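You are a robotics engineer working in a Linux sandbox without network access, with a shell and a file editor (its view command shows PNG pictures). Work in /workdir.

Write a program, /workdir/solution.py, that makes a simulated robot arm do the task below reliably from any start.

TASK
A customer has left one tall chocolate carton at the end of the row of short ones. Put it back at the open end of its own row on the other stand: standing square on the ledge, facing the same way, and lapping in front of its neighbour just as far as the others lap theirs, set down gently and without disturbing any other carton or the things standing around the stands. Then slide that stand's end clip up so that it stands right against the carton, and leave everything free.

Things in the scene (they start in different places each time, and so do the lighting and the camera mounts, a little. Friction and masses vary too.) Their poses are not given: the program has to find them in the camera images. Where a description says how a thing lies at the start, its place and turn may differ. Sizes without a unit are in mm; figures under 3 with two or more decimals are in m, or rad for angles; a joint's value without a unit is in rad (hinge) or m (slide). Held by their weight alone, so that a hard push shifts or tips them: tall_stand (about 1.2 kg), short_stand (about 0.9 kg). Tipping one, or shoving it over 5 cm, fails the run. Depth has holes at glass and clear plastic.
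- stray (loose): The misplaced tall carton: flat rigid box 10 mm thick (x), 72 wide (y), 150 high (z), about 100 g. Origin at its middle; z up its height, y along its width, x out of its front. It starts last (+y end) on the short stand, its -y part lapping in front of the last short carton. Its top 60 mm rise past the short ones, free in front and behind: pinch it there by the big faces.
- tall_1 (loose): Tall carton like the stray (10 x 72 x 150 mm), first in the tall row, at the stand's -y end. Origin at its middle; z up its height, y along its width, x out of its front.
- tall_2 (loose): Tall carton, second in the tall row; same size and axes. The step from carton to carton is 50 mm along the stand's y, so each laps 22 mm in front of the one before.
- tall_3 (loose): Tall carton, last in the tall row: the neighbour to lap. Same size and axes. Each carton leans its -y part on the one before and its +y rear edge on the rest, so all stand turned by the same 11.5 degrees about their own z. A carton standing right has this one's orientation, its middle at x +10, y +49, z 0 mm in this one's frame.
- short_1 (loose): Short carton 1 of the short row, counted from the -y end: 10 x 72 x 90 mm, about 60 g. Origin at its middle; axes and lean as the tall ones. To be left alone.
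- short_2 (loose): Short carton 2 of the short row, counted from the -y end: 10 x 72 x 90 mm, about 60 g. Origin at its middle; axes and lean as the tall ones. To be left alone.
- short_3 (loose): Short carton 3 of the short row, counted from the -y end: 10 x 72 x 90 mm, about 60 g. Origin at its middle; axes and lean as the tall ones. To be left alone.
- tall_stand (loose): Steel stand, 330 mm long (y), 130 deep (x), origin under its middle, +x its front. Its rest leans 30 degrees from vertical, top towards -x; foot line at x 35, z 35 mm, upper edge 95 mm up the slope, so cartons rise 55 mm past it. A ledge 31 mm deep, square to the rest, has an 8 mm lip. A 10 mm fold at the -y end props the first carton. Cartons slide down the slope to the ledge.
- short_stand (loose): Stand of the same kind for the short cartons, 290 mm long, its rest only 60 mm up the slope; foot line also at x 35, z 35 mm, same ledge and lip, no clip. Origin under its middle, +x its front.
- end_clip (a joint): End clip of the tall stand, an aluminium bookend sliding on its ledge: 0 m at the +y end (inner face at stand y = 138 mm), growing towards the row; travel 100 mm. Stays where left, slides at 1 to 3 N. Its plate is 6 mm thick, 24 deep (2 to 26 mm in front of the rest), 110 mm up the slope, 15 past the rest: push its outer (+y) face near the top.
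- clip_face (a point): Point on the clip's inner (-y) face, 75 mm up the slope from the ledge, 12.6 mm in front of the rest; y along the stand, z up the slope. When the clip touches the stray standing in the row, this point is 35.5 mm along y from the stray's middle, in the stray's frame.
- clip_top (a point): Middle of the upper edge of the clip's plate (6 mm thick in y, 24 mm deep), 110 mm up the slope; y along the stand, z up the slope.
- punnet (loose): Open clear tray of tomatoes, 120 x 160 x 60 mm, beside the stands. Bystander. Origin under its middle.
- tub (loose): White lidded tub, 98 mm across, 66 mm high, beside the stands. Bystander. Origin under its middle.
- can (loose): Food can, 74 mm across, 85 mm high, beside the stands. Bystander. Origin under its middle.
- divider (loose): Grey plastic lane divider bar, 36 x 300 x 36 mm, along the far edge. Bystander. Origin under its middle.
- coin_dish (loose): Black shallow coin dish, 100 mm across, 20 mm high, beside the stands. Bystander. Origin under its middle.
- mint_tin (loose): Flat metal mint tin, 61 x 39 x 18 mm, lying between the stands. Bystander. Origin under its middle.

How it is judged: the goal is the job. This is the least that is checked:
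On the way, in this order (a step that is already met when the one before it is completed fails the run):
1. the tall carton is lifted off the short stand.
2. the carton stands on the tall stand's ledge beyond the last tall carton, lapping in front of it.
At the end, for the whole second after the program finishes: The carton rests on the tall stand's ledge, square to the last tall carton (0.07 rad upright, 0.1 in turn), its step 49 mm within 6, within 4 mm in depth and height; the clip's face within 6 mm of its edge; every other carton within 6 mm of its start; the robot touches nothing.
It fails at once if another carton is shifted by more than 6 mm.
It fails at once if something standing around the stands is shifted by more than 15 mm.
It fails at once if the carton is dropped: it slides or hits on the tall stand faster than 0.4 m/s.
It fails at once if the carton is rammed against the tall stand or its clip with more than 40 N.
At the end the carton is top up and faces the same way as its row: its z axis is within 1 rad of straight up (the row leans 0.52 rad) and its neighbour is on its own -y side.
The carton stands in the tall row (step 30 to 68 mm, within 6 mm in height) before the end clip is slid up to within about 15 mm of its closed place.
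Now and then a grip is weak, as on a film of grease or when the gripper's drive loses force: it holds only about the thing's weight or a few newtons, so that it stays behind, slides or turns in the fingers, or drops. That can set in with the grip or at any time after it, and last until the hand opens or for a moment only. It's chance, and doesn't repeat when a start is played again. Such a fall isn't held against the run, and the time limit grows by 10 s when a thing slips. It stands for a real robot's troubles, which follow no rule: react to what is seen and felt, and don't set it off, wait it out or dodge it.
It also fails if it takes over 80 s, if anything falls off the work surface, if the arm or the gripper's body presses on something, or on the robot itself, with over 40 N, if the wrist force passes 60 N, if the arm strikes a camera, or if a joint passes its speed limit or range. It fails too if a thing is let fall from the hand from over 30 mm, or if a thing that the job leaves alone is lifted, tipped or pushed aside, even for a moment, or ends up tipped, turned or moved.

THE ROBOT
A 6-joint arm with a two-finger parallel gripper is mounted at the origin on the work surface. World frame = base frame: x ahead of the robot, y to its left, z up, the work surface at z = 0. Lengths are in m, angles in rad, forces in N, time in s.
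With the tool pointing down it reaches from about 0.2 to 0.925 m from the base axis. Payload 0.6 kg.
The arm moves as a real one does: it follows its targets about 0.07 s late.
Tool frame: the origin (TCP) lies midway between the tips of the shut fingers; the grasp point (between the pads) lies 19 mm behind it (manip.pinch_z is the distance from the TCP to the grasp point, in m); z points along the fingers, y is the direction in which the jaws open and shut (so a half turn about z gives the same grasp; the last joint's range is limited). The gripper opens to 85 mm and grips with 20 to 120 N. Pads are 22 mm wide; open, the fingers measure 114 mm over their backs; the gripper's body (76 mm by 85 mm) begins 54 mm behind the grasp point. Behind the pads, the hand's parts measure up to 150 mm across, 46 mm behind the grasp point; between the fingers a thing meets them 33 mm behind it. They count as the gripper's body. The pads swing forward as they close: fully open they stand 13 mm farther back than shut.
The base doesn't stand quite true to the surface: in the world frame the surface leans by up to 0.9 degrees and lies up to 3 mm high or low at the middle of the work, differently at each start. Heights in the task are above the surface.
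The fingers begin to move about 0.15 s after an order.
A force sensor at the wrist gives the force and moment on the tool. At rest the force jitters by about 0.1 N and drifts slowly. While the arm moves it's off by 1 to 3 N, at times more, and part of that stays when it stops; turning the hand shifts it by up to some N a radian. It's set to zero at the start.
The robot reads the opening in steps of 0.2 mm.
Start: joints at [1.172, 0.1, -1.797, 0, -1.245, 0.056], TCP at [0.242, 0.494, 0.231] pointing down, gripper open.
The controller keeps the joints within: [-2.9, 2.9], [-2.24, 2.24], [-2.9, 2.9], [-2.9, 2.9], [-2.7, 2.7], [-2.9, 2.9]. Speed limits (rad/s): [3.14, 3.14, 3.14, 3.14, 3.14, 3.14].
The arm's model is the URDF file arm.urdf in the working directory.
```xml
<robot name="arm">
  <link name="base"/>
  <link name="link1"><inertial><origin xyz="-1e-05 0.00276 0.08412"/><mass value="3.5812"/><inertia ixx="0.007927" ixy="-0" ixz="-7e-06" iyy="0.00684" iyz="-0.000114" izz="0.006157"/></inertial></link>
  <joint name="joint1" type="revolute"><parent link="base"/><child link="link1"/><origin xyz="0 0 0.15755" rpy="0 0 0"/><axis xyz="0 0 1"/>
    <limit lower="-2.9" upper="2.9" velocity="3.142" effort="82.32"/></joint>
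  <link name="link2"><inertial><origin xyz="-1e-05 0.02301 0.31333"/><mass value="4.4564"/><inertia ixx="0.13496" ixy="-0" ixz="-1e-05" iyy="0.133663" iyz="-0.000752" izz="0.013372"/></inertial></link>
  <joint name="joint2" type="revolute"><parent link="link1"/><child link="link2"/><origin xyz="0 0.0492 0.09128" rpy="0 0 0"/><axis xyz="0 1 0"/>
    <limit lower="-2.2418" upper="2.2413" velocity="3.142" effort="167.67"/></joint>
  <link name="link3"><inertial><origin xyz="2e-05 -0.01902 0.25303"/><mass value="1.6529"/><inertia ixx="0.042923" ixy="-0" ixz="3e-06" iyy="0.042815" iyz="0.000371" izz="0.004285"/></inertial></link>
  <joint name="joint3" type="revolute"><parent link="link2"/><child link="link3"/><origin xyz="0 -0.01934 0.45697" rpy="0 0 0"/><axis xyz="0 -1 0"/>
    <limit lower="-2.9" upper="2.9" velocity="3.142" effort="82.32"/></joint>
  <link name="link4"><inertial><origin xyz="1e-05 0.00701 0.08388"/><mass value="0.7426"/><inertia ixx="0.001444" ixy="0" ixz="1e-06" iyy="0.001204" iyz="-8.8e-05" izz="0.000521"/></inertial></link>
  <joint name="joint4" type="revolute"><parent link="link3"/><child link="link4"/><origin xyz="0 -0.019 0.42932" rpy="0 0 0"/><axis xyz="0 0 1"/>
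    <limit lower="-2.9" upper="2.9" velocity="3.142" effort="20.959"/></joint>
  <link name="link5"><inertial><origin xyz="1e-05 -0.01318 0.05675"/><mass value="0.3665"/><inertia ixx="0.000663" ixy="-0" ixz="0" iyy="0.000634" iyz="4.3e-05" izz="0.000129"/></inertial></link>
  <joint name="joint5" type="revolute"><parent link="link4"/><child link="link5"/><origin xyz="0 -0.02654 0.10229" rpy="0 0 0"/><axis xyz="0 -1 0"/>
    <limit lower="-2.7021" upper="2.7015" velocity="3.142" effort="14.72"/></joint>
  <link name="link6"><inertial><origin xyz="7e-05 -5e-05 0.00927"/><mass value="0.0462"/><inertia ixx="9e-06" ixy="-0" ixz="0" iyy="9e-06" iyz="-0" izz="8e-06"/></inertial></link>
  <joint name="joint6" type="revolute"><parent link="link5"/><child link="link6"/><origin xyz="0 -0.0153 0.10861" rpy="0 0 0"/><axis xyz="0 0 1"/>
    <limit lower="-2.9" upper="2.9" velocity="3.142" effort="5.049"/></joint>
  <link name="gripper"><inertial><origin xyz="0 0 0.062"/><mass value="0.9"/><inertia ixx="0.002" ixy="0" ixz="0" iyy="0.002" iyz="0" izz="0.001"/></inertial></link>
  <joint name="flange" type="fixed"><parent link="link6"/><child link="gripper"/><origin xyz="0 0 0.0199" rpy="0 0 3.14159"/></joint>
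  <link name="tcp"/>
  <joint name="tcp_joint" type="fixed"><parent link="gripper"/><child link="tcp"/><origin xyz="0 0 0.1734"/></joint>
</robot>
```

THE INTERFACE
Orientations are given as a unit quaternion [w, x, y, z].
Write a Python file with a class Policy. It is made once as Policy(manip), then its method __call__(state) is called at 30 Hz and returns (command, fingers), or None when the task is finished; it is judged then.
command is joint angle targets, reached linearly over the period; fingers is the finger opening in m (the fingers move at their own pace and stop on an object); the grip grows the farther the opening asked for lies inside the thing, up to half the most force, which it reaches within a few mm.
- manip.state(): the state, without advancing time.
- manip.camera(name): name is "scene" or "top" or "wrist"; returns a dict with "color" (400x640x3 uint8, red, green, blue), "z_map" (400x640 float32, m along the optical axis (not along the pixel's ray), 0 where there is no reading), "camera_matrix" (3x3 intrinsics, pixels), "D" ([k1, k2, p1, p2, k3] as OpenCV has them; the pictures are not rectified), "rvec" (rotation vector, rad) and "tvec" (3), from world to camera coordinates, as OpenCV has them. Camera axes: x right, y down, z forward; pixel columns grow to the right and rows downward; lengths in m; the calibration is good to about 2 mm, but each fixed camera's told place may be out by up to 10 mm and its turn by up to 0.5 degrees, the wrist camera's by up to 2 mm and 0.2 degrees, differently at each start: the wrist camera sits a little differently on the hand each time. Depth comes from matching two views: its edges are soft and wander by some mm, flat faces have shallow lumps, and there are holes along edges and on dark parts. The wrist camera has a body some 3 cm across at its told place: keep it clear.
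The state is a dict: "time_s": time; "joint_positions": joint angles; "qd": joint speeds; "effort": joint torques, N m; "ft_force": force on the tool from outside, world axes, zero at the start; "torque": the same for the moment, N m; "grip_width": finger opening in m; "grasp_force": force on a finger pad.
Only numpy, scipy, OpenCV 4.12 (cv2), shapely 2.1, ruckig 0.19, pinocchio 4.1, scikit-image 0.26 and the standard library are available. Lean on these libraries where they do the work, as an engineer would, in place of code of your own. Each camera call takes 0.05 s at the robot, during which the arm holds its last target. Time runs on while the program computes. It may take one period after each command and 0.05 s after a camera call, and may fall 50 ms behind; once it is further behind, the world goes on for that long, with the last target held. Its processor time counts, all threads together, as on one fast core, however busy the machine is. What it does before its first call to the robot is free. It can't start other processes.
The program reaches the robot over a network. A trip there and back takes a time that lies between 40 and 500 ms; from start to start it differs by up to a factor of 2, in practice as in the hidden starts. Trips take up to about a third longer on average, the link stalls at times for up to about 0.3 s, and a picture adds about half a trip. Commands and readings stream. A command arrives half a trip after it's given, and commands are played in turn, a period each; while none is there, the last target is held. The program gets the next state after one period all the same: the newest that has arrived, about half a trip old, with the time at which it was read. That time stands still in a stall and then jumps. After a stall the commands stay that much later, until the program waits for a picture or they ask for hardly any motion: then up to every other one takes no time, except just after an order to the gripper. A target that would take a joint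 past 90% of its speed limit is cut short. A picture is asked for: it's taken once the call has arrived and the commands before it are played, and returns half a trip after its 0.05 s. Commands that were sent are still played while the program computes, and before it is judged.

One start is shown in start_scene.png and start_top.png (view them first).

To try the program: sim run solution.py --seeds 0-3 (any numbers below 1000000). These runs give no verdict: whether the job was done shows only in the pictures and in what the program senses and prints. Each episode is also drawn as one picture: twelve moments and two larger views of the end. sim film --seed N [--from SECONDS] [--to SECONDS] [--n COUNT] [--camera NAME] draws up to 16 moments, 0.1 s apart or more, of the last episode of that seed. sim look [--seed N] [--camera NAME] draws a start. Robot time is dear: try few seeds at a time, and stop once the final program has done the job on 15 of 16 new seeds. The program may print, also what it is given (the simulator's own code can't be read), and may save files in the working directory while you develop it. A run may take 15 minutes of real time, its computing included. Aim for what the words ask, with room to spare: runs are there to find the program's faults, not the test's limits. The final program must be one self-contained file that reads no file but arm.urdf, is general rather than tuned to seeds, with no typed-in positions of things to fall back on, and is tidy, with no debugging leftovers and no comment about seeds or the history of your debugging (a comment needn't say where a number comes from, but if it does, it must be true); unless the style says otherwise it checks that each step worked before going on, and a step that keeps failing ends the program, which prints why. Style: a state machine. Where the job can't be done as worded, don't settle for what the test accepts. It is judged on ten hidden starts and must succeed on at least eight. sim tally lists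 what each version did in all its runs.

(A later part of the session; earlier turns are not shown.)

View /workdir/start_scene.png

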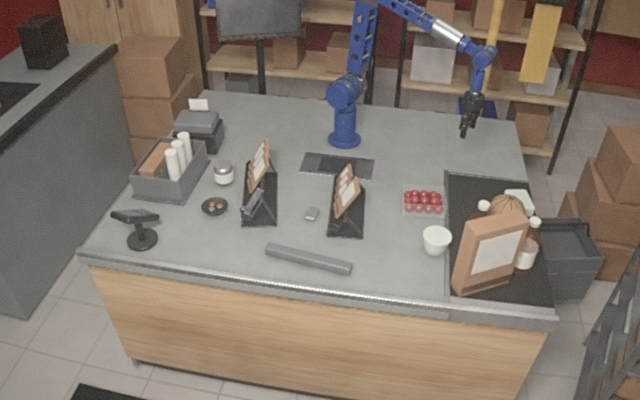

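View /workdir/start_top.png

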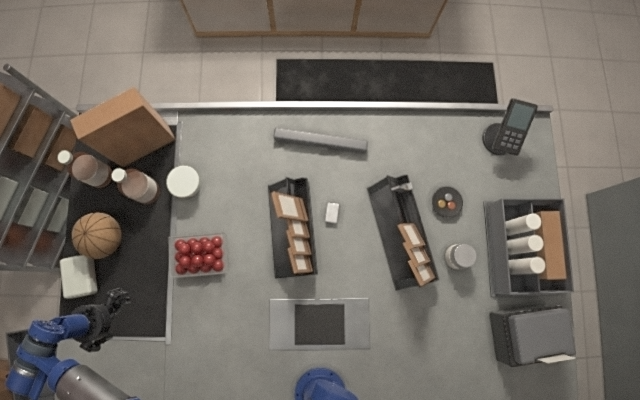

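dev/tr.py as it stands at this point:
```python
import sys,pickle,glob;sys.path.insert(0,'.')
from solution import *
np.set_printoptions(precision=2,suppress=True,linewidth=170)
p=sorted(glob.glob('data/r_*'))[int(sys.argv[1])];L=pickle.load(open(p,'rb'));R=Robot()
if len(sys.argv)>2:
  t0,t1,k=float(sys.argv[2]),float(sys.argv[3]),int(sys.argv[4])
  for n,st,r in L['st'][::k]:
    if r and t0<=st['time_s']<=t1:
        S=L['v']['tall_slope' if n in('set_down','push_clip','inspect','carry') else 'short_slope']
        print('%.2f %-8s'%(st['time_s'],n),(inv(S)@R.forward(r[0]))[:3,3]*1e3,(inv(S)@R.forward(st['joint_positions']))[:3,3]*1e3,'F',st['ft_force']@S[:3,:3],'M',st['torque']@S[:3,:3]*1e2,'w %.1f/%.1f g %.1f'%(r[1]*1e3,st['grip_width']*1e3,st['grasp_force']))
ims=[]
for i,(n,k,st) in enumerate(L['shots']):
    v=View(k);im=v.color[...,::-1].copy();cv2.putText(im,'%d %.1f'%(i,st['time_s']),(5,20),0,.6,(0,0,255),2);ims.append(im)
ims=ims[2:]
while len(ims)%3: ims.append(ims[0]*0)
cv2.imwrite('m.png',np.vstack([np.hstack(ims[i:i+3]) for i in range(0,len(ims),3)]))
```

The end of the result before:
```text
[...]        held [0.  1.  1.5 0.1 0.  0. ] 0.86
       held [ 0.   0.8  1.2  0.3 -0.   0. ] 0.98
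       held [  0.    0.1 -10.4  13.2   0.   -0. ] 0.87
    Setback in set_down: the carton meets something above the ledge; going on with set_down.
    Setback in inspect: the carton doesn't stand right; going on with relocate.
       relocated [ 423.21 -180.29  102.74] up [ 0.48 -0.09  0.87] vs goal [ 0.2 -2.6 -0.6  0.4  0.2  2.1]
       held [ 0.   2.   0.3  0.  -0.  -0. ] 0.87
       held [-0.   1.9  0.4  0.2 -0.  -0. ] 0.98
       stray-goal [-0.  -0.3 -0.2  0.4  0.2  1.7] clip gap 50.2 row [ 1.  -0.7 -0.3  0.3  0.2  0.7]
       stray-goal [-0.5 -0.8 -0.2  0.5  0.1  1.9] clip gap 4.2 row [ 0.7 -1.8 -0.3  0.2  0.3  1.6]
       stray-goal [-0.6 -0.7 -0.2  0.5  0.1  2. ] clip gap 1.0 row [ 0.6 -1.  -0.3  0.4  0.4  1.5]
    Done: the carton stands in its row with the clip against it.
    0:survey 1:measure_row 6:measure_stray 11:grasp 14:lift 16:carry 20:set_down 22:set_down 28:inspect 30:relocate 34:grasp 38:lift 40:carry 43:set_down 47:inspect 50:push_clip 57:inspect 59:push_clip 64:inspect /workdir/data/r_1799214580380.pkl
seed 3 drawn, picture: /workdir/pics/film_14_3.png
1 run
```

```bash
cd /workdir; python3 dev/tr.py -1 20 28 4; cp m.png m3.png; python3 dev/tr.py -2; cp m.png m2.png; python3 dev/tr.py -3 15 19 4
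```

View /workdir/m.png

View /workdir/m3.png

```text
20.07 set_down [ 23.26  59.73 145.89] [ 30.08  59.77 160.23] F [-0.51  0.07 -1.35] M [-0.08 45.92 -0.19] w 2.0/9.2 g 58.4
20.21 set_down [ 17.58  59.73 133.86] [ 30.09  59.77 160.23] F [-0.37 -0.02 -1.39] M [-0.74 46.77 -0.37] w 2.0/9.2 g 58.4
20.34 set_down [ 13.56  59.73 125.35] [ 29.67  60.3  159.12] F [-0.49 -0.54 -0.76] M [-0.17 43.98  0.18] w 2.0/9.2 g 58.4
20.48 set_down [ 13.03  59.73 124.22] [ 25.52  60.58 150.23] F [1.03 0.12 0.28] M [-3.22 31.32  1.01] w 2.0/13.9 g 0.1
20.61 set_down [ 12.8   59.73 122.41] [ 19.12  59.75 137.1 ] F [-0.16  0.72  0.74] M [ 0.31 40.27 -0.77] w 2.0/13.9 g 0.2
20.74 set_down [ 12.12  59.73 117.2 ] [ 14.62  59.34 127.74] F [-0.04 -0.81 -0.59] M [ 1.54 40.84 -0.15] w 2.0/13.4 g 0.1
20.88 set_down [ 12.3   59.72 119.16] [ 14.1   60.28 125.01] F [ 1.   -0.67  8.23] M [-52.34  -7.57  -1.72] w 2.0/8.9 g 58.8
21.01 set_down [ 13.3   59.69 129.67] [ 14.1   60.48 124.94] F [ 0.52 -1.4  10.12] M [-77.53   0.54  -1.04] w 2.0/8.9 g 59.1
21.13 set_down [ 14.56  59.64 142.94] [ 15.13  62.03 122.9 ] F [ 2.33 -0.53 15.83] M [-62.07 -72.77  -5.72] w 2.0/8.9 g 60.1
21.25 set_down [ 15.6   59.61 153.89] [ 16.42  63.26 121.29] F [ 6.78 -1.51 20.76] M [ -94.39 -148.82   -1.33] w 2.0/8.9 g 61.0
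21.42 set_down [ 15.83  59.6  156.26] [ 14.73  60.56 124.33] F [ 0.98  1.04 -2.1 ] M [23.69  1.86  1.64] w 2.0/8.9 g 58.3
21.52 set_down [ 15.83  59.6  156.26] [ 13.44  57.76 132.23] F [-0.74  0.41 -1.64] M [ 1.88 30.61  1.68] w 2.0/8.9 g 58.4
21.68 set_down [ 15.83  59.6  156.26] [ 15.07  59.07 149.03] F [-0.06 -0.62 -0.64] M [ 0.19 46.7  -0.14] w 2.0/8.9 g 58.4
22.54 set_down [ 15.78  59.7  156.  ] [ 15.75  59.75 156.39] F [-0.5   0.1  -1.34] M [ 0.09 47.36 -0.32] w 2.0/8.9 g 58.4
22.68 set_down [ 15.28  60.75 153.36] [ 15.82  59.7  156.35] F [-0.36 -0.1  -1.57] M [-0.17 47.04 -0.03] w 2.0/8.9 g 58.4
22.77 set_down [ 14.51  62.39 149.22] [ 15.84  59.69 156.33] F [-0.58  0.18 -1.55] M [-0.03 47.68  0.04] w 2.0/8.9 g 58.4
22.93 set_down [ 13.72  64.04 145.05] [ 15.7   59.25 155.84] F [-0.19  0.2  -0.83] M [-0.36 47.81 -0.36] w 2.0/8.9 g 58.4
23.05 set_down [ 12.94  65.69 140.88] [ 15.49  59.41 153.61] F [-0.58 -0.09 -1.22] M [-0.74 46.62 -1.13] w 2.0/8.9 g 58.4
23.20 set_down [ 12.16  67.35 136.71] [ 14.67  62.08 148.92] F [-0.36  0.61 -0.99] M [ 5.89 48.56 -2.48] w 2.0/8.9 g 58.4
23.33 set_down [ 11.43  68.9  132.79] [ 13.65  63.9  144.62] F [ 0.6   0.87 -2.1 ] M [ 8.52 47.7  -5.31] w 2.0/8.9 g 58.4
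23.44 set_down [ 11.13  69.52 131.23] [ 13.02  65.33 141.38] F [-1.2   0.59 -1.64] M [10.76 48.73 -6.93] w 2.0/8.9 g 58.4
23.60 set_down [ 11.09  69.53 130.95] [ 12.33  67.47 136.77] F [-0.45  0.56 -1.94] M [13.93 49.55 -7.85] w 2.0/8.9 g 58.4
23.70 set_down [ 10.55  69.53 126.81] [ 11.98  68.34 134.47] F [-0.   -0.2  -1.31] M [20.59 41.07 -7.07] w 2.0/8.9 g 58.5
23.88 set_down [  9.87  69.53 121.59] [ 11.39  70.03 131.25] F [-0.08  0.83 -0.88] M [33.2  23.92 -1.03] w 2.0/8.9 g 58.5
24.00 set_down [  9.63  69.53 119.69] [ 11.29  70.04 131.04] F [ 0.36  0.56 -1.17] M [35.63 21.5  -0.66] w 2.0/8.9 g 58.5
24.14 set_down [  9.63  69.53 119.69] [ 10.86  70.4  128.88] F [ 1.06  0.07 -0.21] M [19.39 -8.08  9.09] w 2.0/8.9 g 58.6
24.26 set_down [  9.63  69.53 119.69] [ 10.4   70.32 123.88] F [1.7  1.02 0.12] M [ 28.46 -35.19  18.05] w 2.0/8.9 g 58.7
24.34 set_down [  9.63  69.53 119.69] [ 10.17  70.11 120.9 ] F [ 2.4   1.26 -0.42] M [ 34.5  -55.4   25.56] w 2.0/8.9 g 58.8
24.53 set_down [  9.62  69.53 119.58] [ 10.15  69.98 119.9 ] F [3.04 1.49 0.54] M [ 36.04 -58.59  26.59] w 2.0/8.9 g 58.8
24.68 set_down [  9.59  69.53 119.25] [ 10.11  69.94 119.84] F [3.38 1.8  0.48] M [ 41.31 -66.73  30.38] w 2.0/8.9 g 58.8
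24.81 set_down [  9.56  69.53 118.92] [ 10.04  69.93 119.82] F [3.58 1.84 0.76] M [ 45.31 -74.75  33.29] w 2.0/8.9 g 58.9
24.92 set_down [  9.53  69.53 118.59] [  9.98  69.92 119.8 ] F [3.83 2.   1.07] M [ 46.49 -80.85  35.3 ] w 2.0/8.9 g 59.0
25.07 set_down [  9.5   69.53 118.25] [  9.87  69.74 119.53] F [3.68 1.9  0.74] M [ 42.89 -80.83  36.12] w 2.0/8.9 g 58.9
25.18 set_down [  9.47  69.53 117.92] [  9.72  69.55 119.26] F [3.58 1.7  0.94] M [ 41.65 -80.64  34.27] w 2.0/8.9 g 58.9
25.33 set_down [  9.44  69.53 117.59] [  9.57  69.46 118.72] F [4.36 1.61 1.19] M [ 36.53 -89.27  37.46] w 2.0/8.9 g 58.9
25.43 set_down [  9.4   69.53 117.26] [  9.47  69.4  118.39] F [4.01 1.31 1.14] M [ 35.06 -88.86  37.77] w 2.0/8.9 g 59.0
25.58 set_down [  9.37  69.53 116.93] [  9.36  69.35 118.  ] F [4.01 1.22 0.97] M [ 30.9  -91.08  37.86] w 2.0/8.9 g 59.0
25.72 set_down [  9.34  69.53 116.59] [  9.34  69.36 117.63] F [4.38 1.22 0.95] M [ 29.32 -88.54  36.58] w 2.0/8.9 g 59.0
25.87 set_down [  9.31  69.53 116.26] [  9.33  69.38 117.25] F [4.37 1.18 0.89] M [ 26.83 -87.97  36.55] w 2.0/8.9 g 58.9
25.98 set_down [  9.28  69.53 115.93] [  9.32  69.39 116.98] F [4.02 1.23 0.53] M [ 26.11 -86.51  36.55] w 2.0/8.9 g 59.0
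26.10 set_down [  9.28  69.51 116.01] [  9.35  69.43 116.85] F [3.52 0.92 2.84] M [ 10.76 -83.59  35.08] w 2.0/8.9 g 59.3
26.27 set_down [  9.33  69.42 117.18] [  9.38  69.48 116.78] F [3.48 0.38 6.37] M [-14.11 -80.15  33.67] w 2.0/8.9 g 59.7
26.38 set_down [  9.33  69.42 117.18] [  9.4   69.51 116.76] F [3.46 0.2  7.69] M [-24.33 -78.58  33.73] w 34.0/8.9 g 59.9
26.51 set_down [  9.33  69.42 117.18] [  9.41  69.53 116.74] F [ 3.39 -0.08  8.95] M [-35.57 -78.65  32.47] w 34.0/8.9 g 60.0
26.67 set_down [  9.33  69.42 117.18] [  9.44  69.41 116.8 ] F [3.28 0.93 4.71] M [  4.54 -68.71  33.  ] w 34.0/8.9 g 59.5
26.78 set_down [  9.33  69.42 117.18] [  9.45  69.4  116.81] F [3.08 1.11 4.62] M [  7.53 -67.96  32.28] w 34.0/8.9 g 59.5
26.86 set_down [  9.33  69.42 117.18] [  8.23  68.68 116.37] F [-0.04  0.19 -0.3 ] M [11.6  36.41 -8.  ] w 34.0/17.4 g 0.0
27.07 set_down [  9.29  69.6  117.99] [  7.88  68.23 116.18] F [ 0.39  0.18 -0.36] M [12.14 32.96 -6.67] w 34.0/34.0 g 0.0
27.21 set_down [  8.89  71.76 127.43] [  7.95  68.2  116.26] F [ 0.21  0.18 -0.55] M [11.7  33.13 -7.01] w 34.0/34.0 g 0.0
27.31 set_down [  7.93  76.86 149.67] [  8.08  68.46 116.43] F [ 0.14 -0.09 -0.55] M [11.48 33.44 -6.92] w 34.0/34.0 g 0.0
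27.48 set_down [  6.83  82.71 175.27] [  8.44  68.85 117.49] F [-0.37 -0.13 -1.24] M [11.49 34.48 -6.33] w 34.0/34.0 g 0.0
27.60 set_down [  6.01  87.06 194.25] [  8.5   70.39 125.4 ] F [-0.04  0.95 -2.68] M [10.89 33.87 -6.6 ] w 34.0/34.0 g 0.0
27.73 set_down [  5.77  88.33 199.8 ] [  7.87  75.68 147.07] F [ 0.45  0.29 -0.59] M [10.98 34.16 -6.96] w 34.0/34.0 g 0.0
27.88 inspect  [  5.83  88.36 199.94] [  6.95  81.87 171.54] F [-1.22  0.25  0.14] M [10.81 34.27 -7.46] w 85.0/34.0 g 0.0
15.11 carry    [520.85  66.04 -65.24] [ 480.71   64.26 -135.35] F [-2.5  -0.34 -1.55] M [-0.64 48.3  -0.2 ] w 2.0/9.2 g 58.3
15.23 carry    [538.19  66.21 -34.66] [ 490.48   64.25 -119.1 ] F [-0.68  0.99 -1.81] M [ 0.28 48.17 -1.19] w 2.0/9.2 g 58.3
15.39 carry    [548.48  66.31 -16.51] [512.14  65.05 -82.02] F [ 0.04  2.08 -1.14] M [-0.57 44.34 -0.5 ] w 2.0/9.2 g 58.3
15.52 carry    [551.22  66.34 -11.67] [530.57  65.69 -49.8 ] F [-0.56 -0.14 -0.86] M [-0.34 41.17 -0.6 ] w 2.0/9.2 g 58.3
15.65 carry    [551.08  66.34 -11.42] [545.36  66.45 -23.93] F [-1.22  0.16  0.44] M [ 0.65 38.85 -0.25] w 2.0/9.2 g 58.4
15.79 carry    [545.5   66.26  -8.25] [551.49  66.38 -12.48] F [-0.61 -0.31  0.26] M [-0.88 39.5   0.04] w 2.0/9.2 g 58.4
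15.90 carry    [526.16  66.01   2.7 ] [551.57  66.13 -11.65] F [-0.88 -0.02 -0.35] M [-0.83 43.41 -0.08] w 2.0/9.2 g 58.4
15.98 carry    [491.37  65.55  22.42] [551.28  66.19 -11.49] F [-0.94 -0.23 -0.83] M [-0.96 42.41 -1.15] w 2.0/9.2 g 58.4
16.19 carry    [443.55  64.92  49.52] [539.33  65.95  -5.55] F [-2.62 -1.25  0.01] M [-1.97 54.33 -0.68] w 2.0/9.2 g 58.4
16.32 carry    [391.44  64.24  79.05] [525.34  65.9    2.8 ] F [-0.06 -0.03 -1.77] M [-0.64 31.61 -0.55] w 2.0/9.2 g 58.4
16.45 carry    [339.25  63.55 108.63] [493.12  65.26  21.19] F [-0.77  0.14 -0.29] M [-0.1  38.17 -1.22] w 2.0/9.7 g 21.0
16.59 carry    [287.05  62.87 138.21] [442.53  64.43  50.3 ] F [ 3.36  1.57 -3.61] M [-0.09 31.96 -0.02] w 2.0/13.9 g 0.0
16.71 carry    [234.85  62.18 167.79] [396.69  63.58  76.67] F [-0.02  1.6  -1.45] M [-0.4  34.26 -0.31] w 2.0/13.9 g 0.0
16.85 carry    [182.91  61.5  197.23] [340.99  62.9  108.42] F [-1.78 -0.85  2.04] M [-0.35 35.13 -0.28] w 2.0/13.9 g 0.0
16.98 carry    [147.13  61.03 217.51] [288.74  62.19 138.03] F [0.52 0.37 0.99] M [-1.45 34.64 -0.58] w 34.0/4.5 g 0.0
17.12 carry    [147.13  61.03 217.51] [233.29  61.43 169.46] F [ 0.34 -1.94 -0.18] M [-0.42 35.17 -0.24] w 34.0/2.0 g 0.0
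17.26 carry    [147.13  61.03 217.51] [181.44  60.73 198.82] F [0.13 0.7  0.53] M [-0.28 37.51 -0.89] w 34.0/2.0 g 0.0
17.38 carry    [147.13  61.03 217.51] [145.55  60.63 218.14] F [-3.52  0.58  3.31] M [-0.2  60.96 -0.13] w 34.0/2.0 g 0.0
17.52 carry    [147.13  61.03 217.51] [145.56  60.05 217.67] F [-1.56 -0.39  0.61] M [-0.89 35.1  -1.18] w 34.0/12.9 g 0.0
17.65 carry    [147.13  61.03 217.54] [147.75  60.54 217.4 ] F [-0.66  0.42  0.49] M [ 0.47 34.73 -0.21] w 34.0/31.5 g 0.0
17.77 carry    [147.12  61.02 221.36] [148.35  60.77 217.24] F [-1.04  0.57  0.36] M [ 0.81 36.05 -1.15] w 34.0/34.0 g 0.0
17.93 carry    [147.12  60.98 238.34] [148.53  60.91 217.23] F [-1.22  0.16  0.53] M [ 0.54 36.17 -1.11] w 34.0/34.0 g 0.0
18.06 carry    [147.12  60.93 264.17] [148.62  61.23 217.82] F [-0.7   0.18  0.36] M [-0.74 35.86  0.16] w 34.0/34.0 g 0.0
18.19 carry    [147.11  60.89 288.47] [149.31  61.26 223.85] F [-0.63  0.08 -1.19] M [ 0.59 34.43 -0.67] w 34.0/34.0 g 0.0
18.28 carry    [147.11  60.86 300.88] [149.11  61.19 236.18] F [-1.9  -0.44 -2.19] M [ 0.73 36.37 -0.46] w 34.0/34.0 g 0.0
18.43 carry    [147.11  60.86 302.51] [148.63  61.41 265.78] F [-0.83 -1.1   1.23] M [ 0.1  35.43 -0.65] w 34.0/34.0 g 0.0
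18.59 search   [-320.75   24.81  565.59] [-319.29   25.48  557.08] F [-1.08 -1.16  0.02] M [ 1.19 35.1  -1.7 ] w 34.0/34.0 g 0.0
18.68 search   [-325.3    20.28  565.64] [-319.69   25.64  564.66] F [-1.33 -0.6   1.17] M [ 0.8  34.67 -1.49] w 34.0/34.0 g 0.0
18.86 search   [-341.03    4.58  565.8 ] [-320.36   25.19  565.97] F [-0.85 -0.12  0.31] M [ 1.35 34.65 -2.23] w 34.0/34.0 g 0.0
18.99 search   [-369.34  -23.67  566.11] [-321.85   23.87  565.03] F [-0.09  0.66  0.82] M [ 4.8  32.38 -1.12] w 34.0/34.0 g 0.0
```

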